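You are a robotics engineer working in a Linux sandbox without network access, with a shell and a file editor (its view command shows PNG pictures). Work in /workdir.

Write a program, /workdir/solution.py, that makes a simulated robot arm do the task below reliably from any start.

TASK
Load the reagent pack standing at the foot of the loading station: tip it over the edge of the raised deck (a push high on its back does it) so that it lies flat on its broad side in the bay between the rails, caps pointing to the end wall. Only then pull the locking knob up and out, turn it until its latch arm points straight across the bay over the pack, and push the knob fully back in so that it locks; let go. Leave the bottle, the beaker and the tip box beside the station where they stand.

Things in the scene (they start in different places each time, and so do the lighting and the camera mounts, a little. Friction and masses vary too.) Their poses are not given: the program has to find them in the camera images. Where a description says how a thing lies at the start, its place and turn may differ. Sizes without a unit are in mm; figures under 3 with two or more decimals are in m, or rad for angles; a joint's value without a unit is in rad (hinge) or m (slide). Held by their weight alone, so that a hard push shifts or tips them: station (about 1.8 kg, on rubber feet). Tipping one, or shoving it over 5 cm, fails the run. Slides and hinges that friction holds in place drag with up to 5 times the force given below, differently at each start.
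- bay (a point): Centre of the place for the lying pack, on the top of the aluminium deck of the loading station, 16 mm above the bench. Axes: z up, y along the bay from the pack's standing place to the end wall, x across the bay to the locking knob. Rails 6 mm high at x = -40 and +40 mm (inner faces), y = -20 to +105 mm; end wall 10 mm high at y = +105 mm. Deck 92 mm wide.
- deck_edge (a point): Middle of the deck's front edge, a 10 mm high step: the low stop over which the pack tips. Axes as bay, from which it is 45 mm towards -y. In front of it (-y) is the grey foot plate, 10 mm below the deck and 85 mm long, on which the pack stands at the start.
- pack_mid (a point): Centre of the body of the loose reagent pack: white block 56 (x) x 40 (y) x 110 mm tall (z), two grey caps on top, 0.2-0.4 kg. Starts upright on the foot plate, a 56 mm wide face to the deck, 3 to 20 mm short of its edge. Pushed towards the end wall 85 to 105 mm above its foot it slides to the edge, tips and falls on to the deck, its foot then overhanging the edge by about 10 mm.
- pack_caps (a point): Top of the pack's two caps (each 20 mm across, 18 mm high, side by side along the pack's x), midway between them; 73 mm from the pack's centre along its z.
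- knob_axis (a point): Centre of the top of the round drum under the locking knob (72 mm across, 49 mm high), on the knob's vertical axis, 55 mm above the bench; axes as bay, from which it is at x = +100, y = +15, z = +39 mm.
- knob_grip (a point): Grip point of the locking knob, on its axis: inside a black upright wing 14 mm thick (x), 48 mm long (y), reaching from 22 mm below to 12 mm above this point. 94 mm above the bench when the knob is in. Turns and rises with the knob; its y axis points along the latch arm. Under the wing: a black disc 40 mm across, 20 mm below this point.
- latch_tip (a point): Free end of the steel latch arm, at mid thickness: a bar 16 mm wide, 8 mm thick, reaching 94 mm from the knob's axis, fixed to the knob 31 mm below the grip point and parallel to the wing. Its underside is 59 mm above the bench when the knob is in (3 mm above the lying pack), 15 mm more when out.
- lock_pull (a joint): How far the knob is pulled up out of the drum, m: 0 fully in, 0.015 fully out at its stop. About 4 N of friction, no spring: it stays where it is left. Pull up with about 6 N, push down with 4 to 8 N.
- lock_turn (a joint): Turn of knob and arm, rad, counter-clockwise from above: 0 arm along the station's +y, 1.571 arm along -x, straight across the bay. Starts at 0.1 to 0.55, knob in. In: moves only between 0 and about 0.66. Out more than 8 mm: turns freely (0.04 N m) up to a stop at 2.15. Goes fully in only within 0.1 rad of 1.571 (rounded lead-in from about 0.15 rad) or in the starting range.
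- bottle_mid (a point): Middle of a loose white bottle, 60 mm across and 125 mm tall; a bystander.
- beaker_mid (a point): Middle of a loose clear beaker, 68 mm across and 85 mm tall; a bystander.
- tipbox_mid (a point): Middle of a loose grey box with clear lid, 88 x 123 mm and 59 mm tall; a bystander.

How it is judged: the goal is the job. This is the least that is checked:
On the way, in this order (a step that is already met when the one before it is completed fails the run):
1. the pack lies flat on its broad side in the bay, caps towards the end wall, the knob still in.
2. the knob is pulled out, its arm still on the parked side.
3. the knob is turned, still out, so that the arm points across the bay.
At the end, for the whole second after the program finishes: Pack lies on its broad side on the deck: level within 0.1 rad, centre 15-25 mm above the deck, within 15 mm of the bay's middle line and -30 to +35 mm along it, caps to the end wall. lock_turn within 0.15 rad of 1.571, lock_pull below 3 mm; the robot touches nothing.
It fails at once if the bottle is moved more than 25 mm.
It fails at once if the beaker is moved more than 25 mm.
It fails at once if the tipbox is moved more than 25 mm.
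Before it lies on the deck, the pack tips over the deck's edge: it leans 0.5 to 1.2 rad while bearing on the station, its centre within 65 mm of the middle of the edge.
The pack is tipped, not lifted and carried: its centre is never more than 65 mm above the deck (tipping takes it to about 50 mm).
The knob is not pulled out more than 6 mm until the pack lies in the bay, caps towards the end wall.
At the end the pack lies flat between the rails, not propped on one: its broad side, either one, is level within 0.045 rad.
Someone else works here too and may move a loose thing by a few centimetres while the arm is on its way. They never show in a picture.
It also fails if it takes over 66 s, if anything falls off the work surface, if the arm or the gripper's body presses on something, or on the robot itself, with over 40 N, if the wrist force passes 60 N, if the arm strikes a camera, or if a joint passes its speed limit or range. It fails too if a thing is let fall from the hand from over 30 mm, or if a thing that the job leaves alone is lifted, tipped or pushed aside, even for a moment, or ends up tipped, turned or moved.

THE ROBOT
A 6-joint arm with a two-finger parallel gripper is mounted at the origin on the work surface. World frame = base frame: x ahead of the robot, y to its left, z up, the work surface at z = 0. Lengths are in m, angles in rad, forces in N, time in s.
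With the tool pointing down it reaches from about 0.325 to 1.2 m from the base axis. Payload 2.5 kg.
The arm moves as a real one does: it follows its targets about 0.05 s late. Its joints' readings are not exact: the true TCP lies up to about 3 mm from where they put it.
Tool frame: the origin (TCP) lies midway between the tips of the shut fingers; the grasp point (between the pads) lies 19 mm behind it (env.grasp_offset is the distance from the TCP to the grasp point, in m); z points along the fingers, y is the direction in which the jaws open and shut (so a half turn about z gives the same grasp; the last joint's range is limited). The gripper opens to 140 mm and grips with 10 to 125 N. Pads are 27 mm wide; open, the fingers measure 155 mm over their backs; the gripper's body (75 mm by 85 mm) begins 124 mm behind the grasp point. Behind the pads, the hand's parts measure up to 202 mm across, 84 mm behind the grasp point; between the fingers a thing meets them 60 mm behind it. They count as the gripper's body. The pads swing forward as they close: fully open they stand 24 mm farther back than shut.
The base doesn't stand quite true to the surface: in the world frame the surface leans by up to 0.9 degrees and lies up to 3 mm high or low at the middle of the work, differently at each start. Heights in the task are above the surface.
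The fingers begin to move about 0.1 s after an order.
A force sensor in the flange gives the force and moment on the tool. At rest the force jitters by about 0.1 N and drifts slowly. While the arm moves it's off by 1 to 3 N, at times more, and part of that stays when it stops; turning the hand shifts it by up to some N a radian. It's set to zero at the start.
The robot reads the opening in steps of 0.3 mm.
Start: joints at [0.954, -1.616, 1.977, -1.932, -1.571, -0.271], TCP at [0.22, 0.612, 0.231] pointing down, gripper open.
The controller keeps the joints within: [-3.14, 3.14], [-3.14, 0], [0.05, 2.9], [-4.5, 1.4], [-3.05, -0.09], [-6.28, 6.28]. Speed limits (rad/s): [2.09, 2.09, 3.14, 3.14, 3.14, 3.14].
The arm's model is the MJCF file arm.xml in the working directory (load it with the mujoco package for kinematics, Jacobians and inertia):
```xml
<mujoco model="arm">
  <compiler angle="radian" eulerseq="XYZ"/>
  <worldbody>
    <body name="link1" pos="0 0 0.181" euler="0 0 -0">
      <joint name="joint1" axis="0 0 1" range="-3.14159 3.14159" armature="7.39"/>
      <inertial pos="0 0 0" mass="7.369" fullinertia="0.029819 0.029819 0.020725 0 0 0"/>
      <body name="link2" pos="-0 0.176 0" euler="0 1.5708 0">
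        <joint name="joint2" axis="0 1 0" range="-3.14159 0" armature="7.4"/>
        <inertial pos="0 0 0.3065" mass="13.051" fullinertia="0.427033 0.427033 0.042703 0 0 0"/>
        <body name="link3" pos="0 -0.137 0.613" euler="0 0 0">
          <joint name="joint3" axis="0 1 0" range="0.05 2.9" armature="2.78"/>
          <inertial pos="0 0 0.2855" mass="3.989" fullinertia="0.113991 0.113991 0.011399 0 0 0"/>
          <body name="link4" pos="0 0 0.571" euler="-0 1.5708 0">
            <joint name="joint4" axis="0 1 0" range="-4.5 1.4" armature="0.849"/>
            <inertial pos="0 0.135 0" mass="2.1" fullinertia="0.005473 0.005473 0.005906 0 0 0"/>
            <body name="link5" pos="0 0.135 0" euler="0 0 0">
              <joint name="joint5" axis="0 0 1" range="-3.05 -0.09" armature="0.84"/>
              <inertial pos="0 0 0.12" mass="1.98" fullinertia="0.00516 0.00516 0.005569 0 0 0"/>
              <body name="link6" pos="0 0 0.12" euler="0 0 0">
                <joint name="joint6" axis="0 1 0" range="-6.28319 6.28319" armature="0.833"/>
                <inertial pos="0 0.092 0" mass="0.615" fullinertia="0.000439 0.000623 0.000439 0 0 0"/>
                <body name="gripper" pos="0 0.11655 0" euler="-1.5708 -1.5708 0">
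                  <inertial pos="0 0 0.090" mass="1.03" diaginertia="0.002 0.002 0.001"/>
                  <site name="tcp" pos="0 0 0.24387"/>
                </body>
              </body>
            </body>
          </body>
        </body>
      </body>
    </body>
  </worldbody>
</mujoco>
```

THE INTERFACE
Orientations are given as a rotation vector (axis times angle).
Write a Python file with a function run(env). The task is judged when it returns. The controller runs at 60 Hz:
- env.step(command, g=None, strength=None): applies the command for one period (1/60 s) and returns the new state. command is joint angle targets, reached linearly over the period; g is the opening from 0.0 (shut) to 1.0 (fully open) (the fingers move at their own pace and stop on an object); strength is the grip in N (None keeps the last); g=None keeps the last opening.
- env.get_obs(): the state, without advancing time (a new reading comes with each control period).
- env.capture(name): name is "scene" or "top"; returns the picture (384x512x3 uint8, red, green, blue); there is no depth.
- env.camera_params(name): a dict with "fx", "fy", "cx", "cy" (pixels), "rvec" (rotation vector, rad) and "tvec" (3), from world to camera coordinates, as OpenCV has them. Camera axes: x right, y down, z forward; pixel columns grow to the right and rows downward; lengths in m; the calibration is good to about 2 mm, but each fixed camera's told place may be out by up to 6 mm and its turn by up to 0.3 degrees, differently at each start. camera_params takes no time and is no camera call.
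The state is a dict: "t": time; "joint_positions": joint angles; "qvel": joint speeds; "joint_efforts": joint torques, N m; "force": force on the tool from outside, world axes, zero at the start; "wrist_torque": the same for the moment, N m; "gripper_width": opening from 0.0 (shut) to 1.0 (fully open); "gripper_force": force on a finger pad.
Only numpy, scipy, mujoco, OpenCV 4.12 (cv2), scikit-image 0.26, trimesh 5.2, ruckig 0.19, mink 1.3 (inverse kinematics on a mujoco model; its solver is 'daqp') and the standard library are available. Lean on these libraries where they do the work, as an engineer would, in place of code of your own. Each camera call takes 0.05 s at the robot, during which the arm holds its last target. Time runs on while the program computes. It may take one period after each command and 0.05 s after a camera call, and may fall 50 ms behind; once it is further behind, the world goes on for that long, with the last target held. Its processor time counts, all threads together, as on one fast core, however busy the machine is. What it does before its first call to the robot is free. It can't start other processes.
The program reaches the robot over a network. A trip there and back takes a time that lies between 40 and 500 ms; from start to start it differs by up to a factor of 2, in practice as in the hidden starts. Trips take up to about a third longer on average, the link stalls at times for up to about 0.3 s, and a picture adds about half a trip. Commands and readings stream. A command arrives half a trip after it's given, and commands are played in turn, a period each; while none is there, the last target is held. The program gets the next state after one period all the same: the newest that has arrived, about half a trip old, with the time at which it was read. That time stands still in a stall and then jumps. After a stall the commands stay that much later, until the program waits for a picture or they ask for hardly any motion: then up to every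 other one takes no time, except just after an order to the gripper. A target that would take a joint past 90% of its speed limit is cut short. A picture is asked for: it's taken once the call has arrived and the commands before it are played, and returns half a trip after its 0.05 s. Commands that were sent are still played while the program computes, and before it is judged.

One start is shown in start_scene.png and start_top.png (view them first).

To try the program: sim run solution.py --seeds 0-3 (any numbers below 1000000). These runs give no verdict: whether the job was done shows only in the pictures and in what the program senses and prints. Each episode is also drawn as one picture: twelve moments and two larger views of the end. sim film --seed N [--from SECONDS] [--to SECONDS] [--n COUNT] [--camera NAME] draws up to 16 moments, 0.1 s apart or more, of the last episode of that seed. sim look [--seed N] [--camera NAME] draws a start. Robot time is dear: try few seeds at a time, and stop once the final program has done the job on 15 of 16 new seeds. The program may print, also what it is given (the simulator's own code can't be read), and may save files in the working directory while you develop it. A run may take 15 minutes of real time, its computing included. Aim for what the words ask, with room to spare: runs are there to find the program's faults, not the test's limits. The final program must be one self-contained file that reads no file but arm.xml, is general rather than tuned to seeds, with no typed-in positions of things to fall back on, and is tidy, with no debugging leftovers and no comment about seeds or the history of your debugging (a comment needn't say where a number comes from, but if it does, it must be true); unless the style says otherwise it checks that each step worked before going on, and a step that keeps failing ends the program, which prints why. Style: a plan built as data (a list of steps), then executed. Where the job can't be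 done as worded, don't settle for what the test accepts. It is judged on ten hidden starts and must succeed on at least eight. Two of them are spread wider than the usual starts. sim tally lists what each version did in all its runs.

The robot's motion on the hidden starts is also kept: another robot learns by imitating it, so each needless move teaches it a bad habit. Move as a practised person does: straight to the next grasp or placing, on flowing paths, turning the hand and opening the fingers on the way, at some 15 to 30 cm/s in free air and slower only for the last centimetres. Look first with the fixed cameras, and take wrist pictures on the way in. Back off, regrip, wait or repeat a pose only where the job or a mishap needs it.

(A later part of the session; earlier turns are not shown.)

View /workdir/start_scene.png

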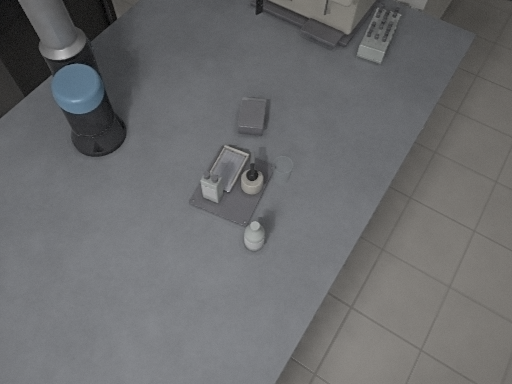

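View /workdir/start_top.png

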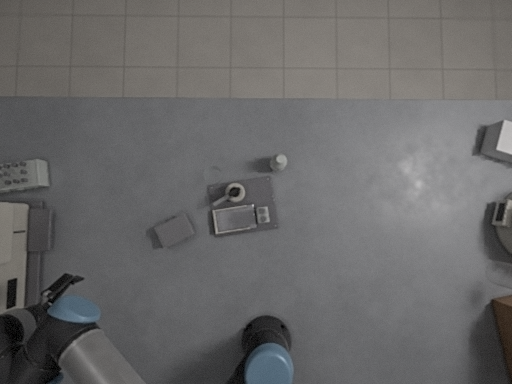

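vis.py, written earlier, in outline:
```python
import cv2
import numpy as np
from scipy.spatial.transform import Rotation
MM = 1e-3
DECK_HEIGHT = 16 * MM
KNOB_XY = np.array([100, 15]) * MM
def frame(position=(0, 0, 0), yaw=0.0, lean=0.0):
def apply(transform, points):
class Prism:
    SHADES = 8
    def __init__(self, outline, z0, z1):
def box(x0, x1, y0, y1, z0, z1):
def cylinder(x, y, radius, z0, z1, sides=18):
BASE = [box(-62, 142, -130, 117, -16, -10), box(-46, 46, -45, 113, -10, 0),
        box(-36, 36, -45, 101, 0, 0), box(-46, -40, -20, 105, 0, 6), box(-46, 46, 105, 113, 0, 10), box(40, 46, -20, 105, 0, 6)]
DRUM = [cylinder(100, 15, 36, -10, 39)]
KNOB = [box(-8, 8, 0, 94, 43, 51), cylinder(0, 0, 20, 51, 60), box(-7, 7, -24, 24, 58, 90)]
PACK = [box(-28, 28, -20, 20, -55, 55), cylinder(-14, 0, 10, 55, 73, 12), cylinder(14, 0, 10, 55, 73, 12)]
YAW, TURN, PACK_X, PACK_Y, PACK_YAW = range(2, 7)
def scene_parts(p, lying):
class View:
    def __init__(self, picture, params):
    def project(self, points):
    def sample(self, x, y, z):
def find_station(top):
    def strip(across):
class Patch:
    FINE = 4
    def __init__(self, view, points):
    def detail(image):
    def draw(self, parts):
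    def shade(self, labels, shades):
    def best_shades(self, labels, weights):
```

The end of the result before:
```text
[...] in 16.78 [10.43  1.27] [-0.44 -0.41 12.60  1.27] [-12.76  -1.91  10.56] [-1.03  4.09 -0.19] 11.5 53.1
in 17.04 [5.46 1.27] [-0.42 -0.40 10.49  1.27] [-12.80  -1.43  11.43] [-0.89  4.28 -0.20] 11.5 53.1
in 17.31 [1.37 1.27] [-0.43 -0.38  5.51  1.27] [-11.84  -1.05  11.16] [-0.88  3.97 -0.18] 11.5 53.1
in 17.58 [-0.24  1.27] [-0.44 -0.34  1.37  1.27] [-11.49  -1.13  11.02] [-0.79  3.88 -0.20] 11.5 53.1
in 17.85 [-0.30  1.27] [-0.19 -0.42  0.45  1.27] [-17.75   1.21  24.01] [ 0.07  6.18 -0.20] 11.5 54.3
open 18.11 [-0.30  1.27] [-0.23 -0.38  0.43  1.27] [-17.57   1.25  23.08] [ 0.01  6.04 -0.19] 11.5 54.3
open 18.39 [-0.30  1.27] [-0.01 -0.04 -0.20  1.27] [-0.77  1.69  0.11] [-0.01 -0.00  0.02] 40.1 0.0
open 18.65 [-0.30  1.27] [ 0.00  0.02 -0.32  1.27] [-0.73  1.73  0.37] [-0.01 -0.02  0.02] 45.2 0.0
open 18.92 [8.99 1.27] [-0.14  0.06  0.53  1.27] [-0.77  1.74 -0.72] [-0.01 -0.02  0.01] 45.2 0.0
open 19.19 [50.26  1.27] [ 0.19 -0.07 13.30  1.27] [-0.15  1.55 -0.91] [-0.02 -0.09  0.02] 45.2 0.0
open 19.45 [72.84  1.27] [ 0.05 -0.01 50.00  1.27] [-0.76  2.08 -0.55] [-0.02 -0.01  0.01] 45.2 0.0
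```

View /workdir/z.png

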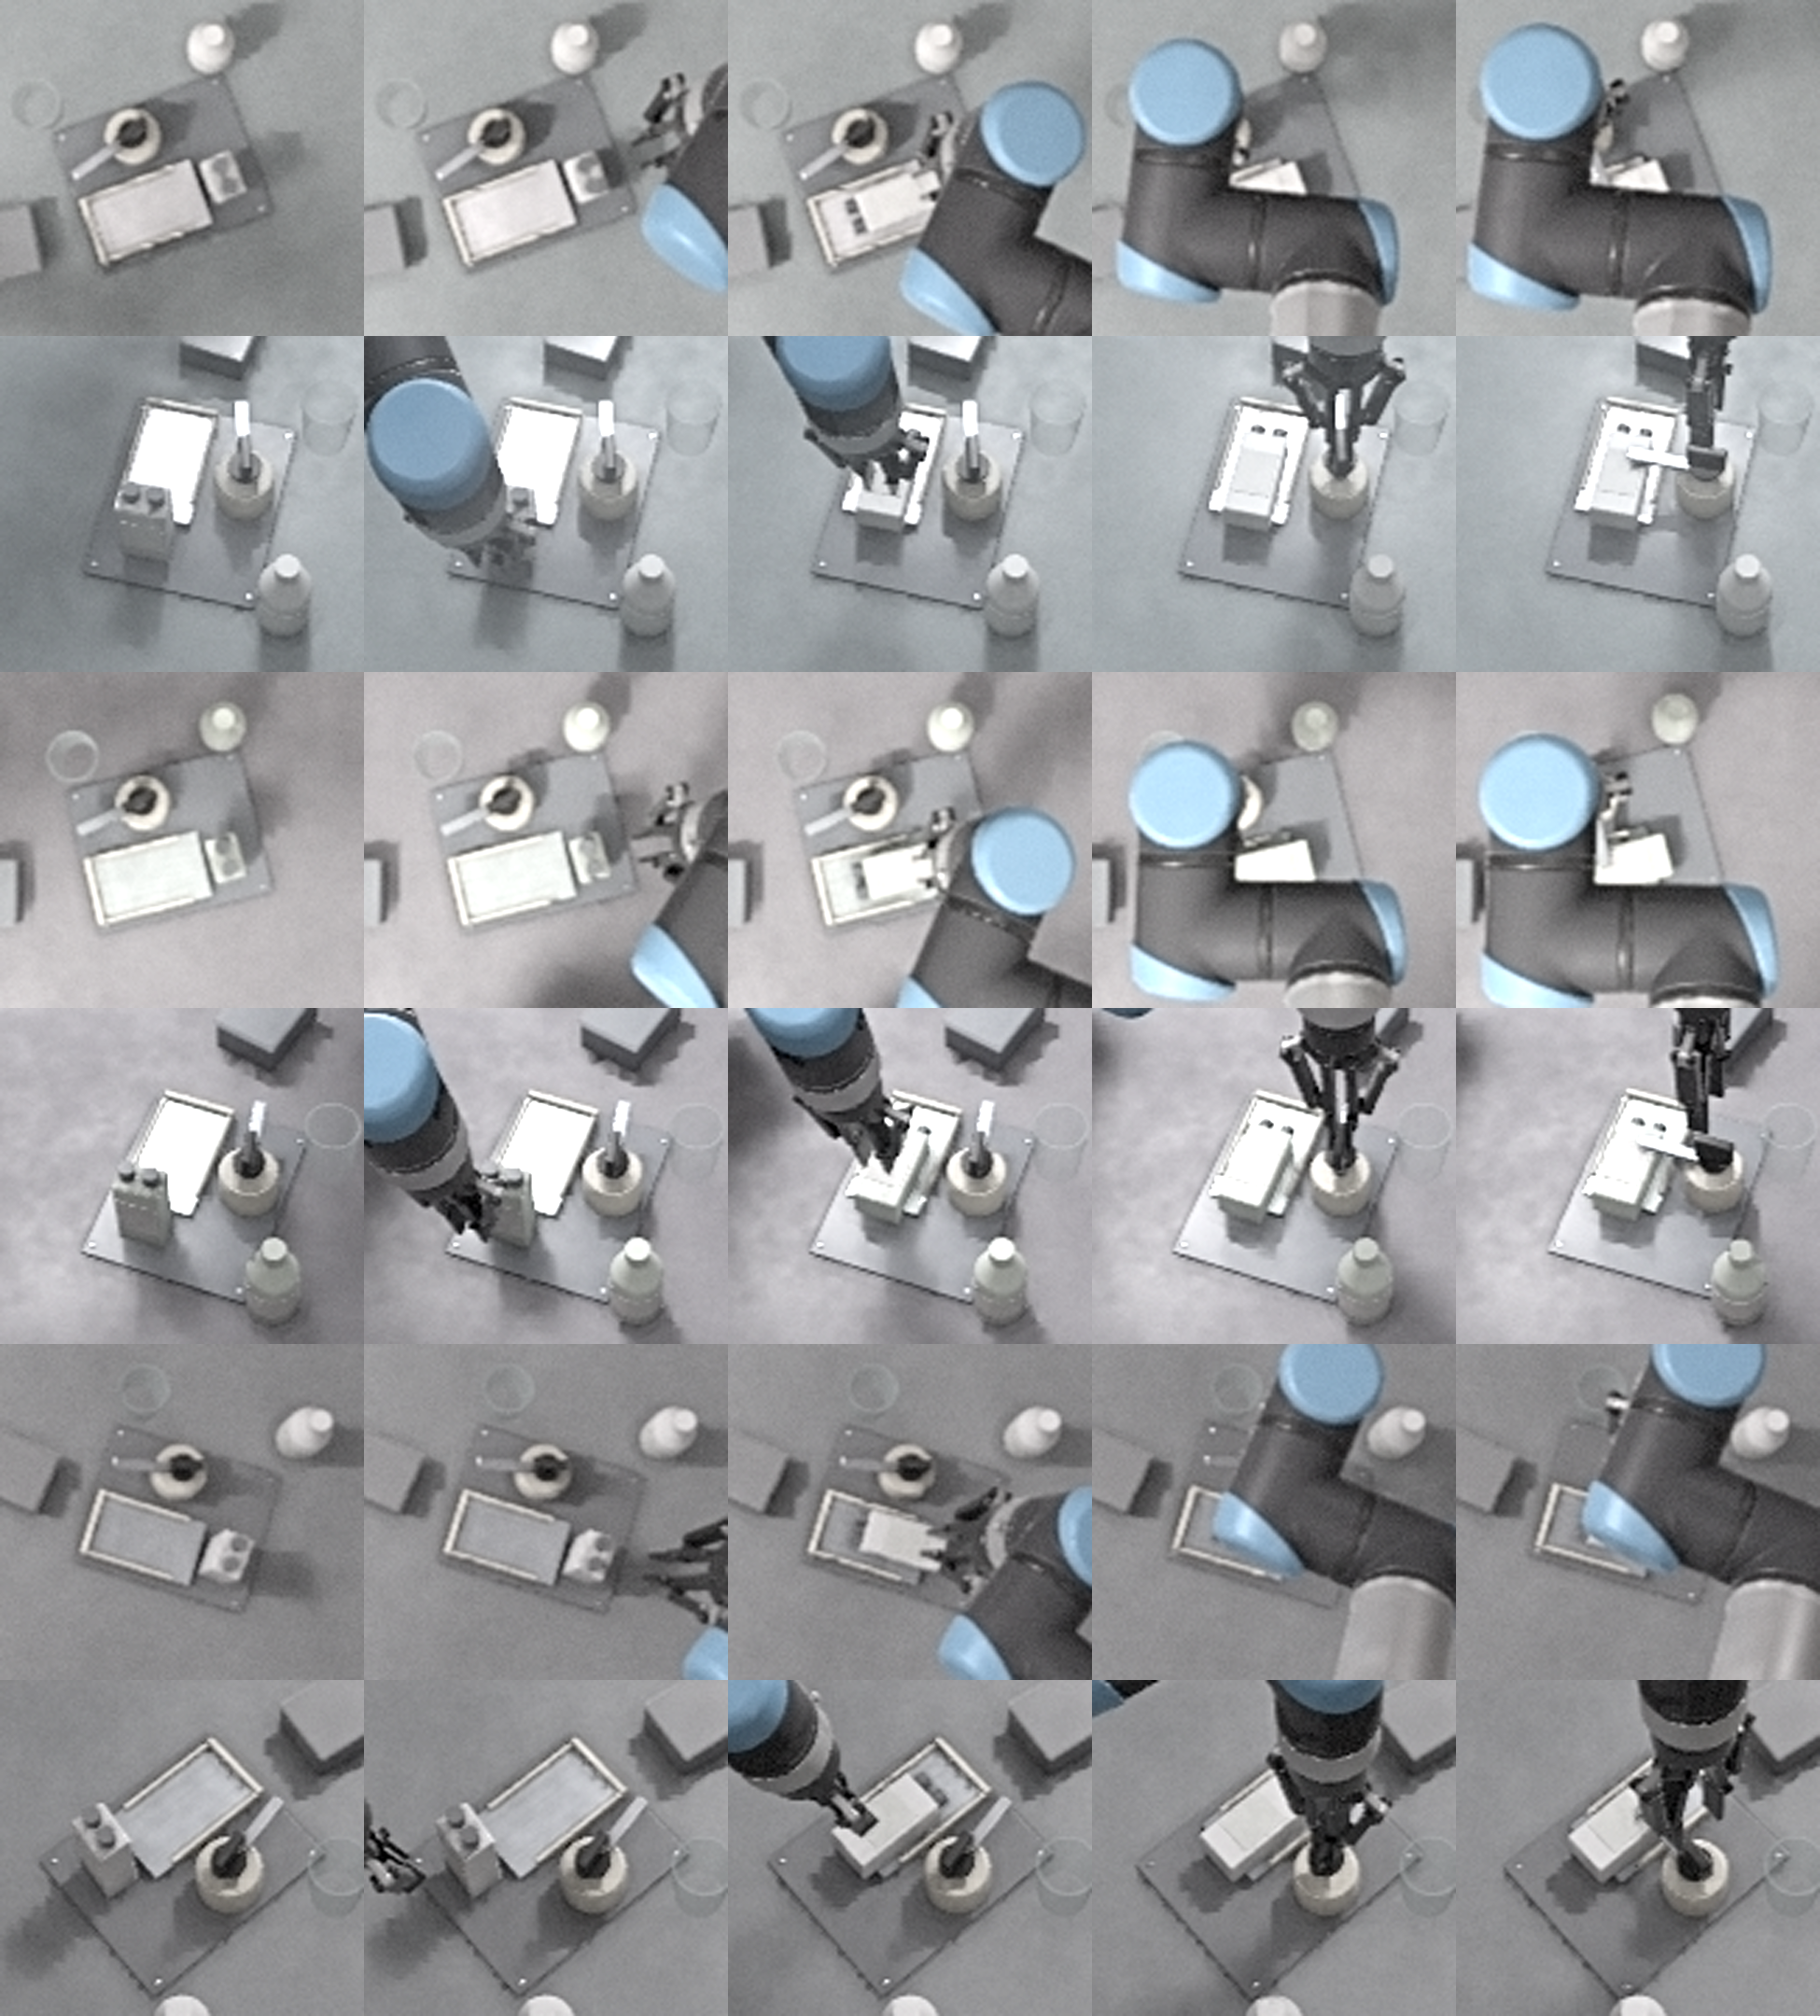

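```bash
cd /workdir; cat > mv.py <<'E'
import pickle,sys
from vis import *
np.set_printoptions(precision=3,suppress=True,linewidth=200)
for f in sys.argv[1:]:
    log,pics,v=pickle.load(open(f,'rb'));p0=v[1]
    for k in(3,4):
        d=pics[k];V=View(d['scene'],d['scene_p']);V.blur=.5
        p=p0.copy();p[4:]=0,0,0
        if k==4:p[3]=1.55
        S=frame((p[0],p[1],.016),p[2])
        pts=apply(S,np.array([(-75,-145,-16),(155,-145,-16),(155,130,-16),(-75,130,-16)])*MM)
        r=fit([Patch(V,pts)],lambda p:scene_parts(p,True),[p],np.array([.0015,.0015,.015,.03,.0015,.0015,.05]),2,30)[0][0]
        kn=lambda p:apply(frame((p[0],p[1],0),p[2]),[.1,.015,0])[:2]
        print(f,k,(kn(r)-kn(p0))*1e3,round(r[2]-p0[2],3),r[3:])
E
python mv.py data/e788857.pkl data/e301788.pkl data/e161695.pkl
python - <<'E'
import pickle,numpy as np
np.set_printoptions(precision=2,suppress=True,linewidth=200,floatmode='fixed')
log,pics,v=pickle.load(open('/workdir/data/e301788.pkl','rb'))
r=[l for l in log if l[0]=='close'][0]
for tag,c,m,o in [l for l in log if l[0]=='turn'][::4]: print('%.2f'%o['t'],(m-r[1][:4])*[1e3,1e3,1e3,1],o['force']-r[3]['force'],o['wrist_torque'],o['joint_efforts'][5].round(2))
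E
sim film --seed 1 --from 12.5 --to 16 --n 6 --camera scene
```

```text
data/e788857.pkl 3 [-2.06   1.952] 0.002 [ 0.224  0.001 -0.003  0.034]
data/e788857.pkl 4 [-0.36   2.426] -0.004 [ 1.493  0.002 -0.002  0.048]
data/e301788.pkl 3 [-0.442  1.017] -0.01 [0.14  0.004 0.004 0.041]
data/e301788.pkl 4 [2.593 3.102] 0.023 [ 1.559 -0.002 -0.01  -0.023]
data/e161695.pkl 3 [0.302 2.287] 0.007 [0.351 0.005 0.001 0.013]
data/e161695.pkl 4 [4.651 3.961] 0.025 [ 1.496  0.004 -0.006  0.029]
13.34 [-0.20  0.02 15.64 -0.00] [ 5.03  1.01 -9.91] [ 0.30 -1.75  0.01] 0.06
13.40 [-0.18  0.02 15.65 -0.00] [ 5.04  0.71 -9.96] [ 0.27 -1.76  0.02] 0.04
13.47 [-0.16  0.05 15.67  0.00] [ 5.14  0.65 -9.84] [ 0.28 -1.74 -0.01] -0.35
13.54 [-0.19  0.05 15.65  0.00] [  4.45   0.83 -10.13] [ 0.30 -1.52 -0.10] -0.58
13.60 [-0.30  0.07 15.57  0.01] [ 3.68  0.70 -9.88] [ 0.37 -1.26 -0.14] -1.0
13.68 [-0.36  0.06 15.54  0.02] [ 2.38  0.20 -8.31] [ 0.15 -0.68 -0.17] -0.98
13.74 [-0.46 -0.00 15.49  0.05] [ 0.53 -0.43 -5.65] [-0.13  0.17 -0.20] -0.98
13.81 [-0.57 -0.06 15.49  0.08] [-2.51 -1.76 -3.09] [-0.55  1.36 -0.24] -0.97
13.87 [-0.71 -0.09 15.40  0.11] [-6.14 -2.21  0.82] [-1.06  2.67 -0.29] -0.83
13.94 [-0.93 -0.22 15.36  0.16] [-11.98  -4.19   5.70] [-1.94  4.62 -0.36] -0.71
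14.01 [-0.98 -0.33 15.31  0.22] [-10.19  -5.25   5.12] [-2.05  4.15 -0.36] -0.54
14.07 [-0.97 -0.38 15.30  0.28] [-10.70  -5.15   5.97] [-2.36  4.27 -0.36] -0.28
14.14 [-0.92 -0.42 15.28  0.35] [-10.51  -5.37   6.16] [-2.53  4.11 -0.36] -0.04
14.21 [-0.85 -0.45 15.28  0.43] [-10.24  -6.16   6.89] [-2.74  3.90 -0.37] 0.21
14.26 [-0.82 -0.49 15.26  0.49] [-10.34  -7.02   7.10] [-2.91  3.76 -0.37] 0.38
14.33 [-0.70 -0.55 15.27  0.59] [-9.78 -6.75  6.20] [-3.14  3.49 -0.37] 0.68
14.40 [-0.60 -0.60 15.25  0.66] [-8.94 -6.54  6.32] [-3.35  3.29 -0.39] -1.2
14.47 [-0.53 -0.63 15.21  0.76] [-8.74 -5.50  4.78] [-3.45  2.90 -0.38] 1.05
14.53 [-0.43 -0.68 15.25  0.83] [-7.86 -6.43  4.48] [-3.59  2.63 -0.37] 1.24
14.61 [-0.35 -0.69 15.22  0.93] [-6.24 -6.68  4.65] [-3.69  2.27 -0.39] 1.41
14.67 [-0.24 -0.72 15.22  1.00] [-5.69 -7.22  4.45] [-3.74  1.99 -0.38] 1.54
14.73 [-0.17 -0.73 15.22  1.07] [-6.11 -7.04  4.11] [-3.79  1.70 -0.39] 1.64
14.80 [-0.08 -0.78 15.21  1.14] [-4.59 -7.33  3.61] [-3.84  1.46 -0.38] 1.68
14.88 [-0.04 -0.79 15.20  1.21] [-4.30 -7.39  4.08] [-3.83  1.22 -0.37] 1.63
14.93 [ 0.07 -0.77 15.24  1.25] [-4.66 -7.04  3.27] [-3.83  1.03 -0.38] 1.67
15.01 [ 0.07 -0.79 15.17  1.30] [-3.80 -7.79  3.49] [-3.82  0.83 -0.37] 1.47
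15.07 [ 0.11 -0.78 15.18  1.33] [-3.60 -6.81  3.29] [-3.78  0.74 -0.37] 1.37
15.14 [ 0.15 -0.78 15.17  1.36] [-3.46 -7.22  3.07] [-3.76  0.61 -0.37] 1.09
15.20 [ 0.21 -0.76 15.21  1.37] [-3.33 -7.10  2.15] [-3.75  0.56 -0.37] 0.89
15.28 [ 0.21 -0.76 15.19  1.39] [-3.47 -6.23  2.18] [-3.75  0.50 -0.37] 0.57
15.33 [ 0.19 -0.76 15.20  1.39] [-3.21 -6.71  2.16] [-3.75  0.47 -0.37] 0.28
15.40 [ 0.20 -0.77 15.20  1.39] [-2.95 -6.62  2.35] [-3.77  0.50 -0.37] -0.09
15.47 [ 0.19 -0.78 15.16  1.39] [-3.04 -6.74  2.43] [-3.76  0.51 -0.36] -0.25
15.53 [ 0.23 -0.78 15.20  1.39] [-3.15 -6.67  2.22] [-3.77  0.48 -0.38] -0.25
15.53 [ 0.23 -0.78 15.20  1.39] [-3.15 -6.67  2.22] [-3.77  0.48 -0.38] -0.25
15.68 [ 0.17 -0.77 15.15  1.39] [-3.17 -6.77  2.51] [-3.77  0.49 -0.36] -0.24
picture: /workdir/pics/part_0_1.png
```

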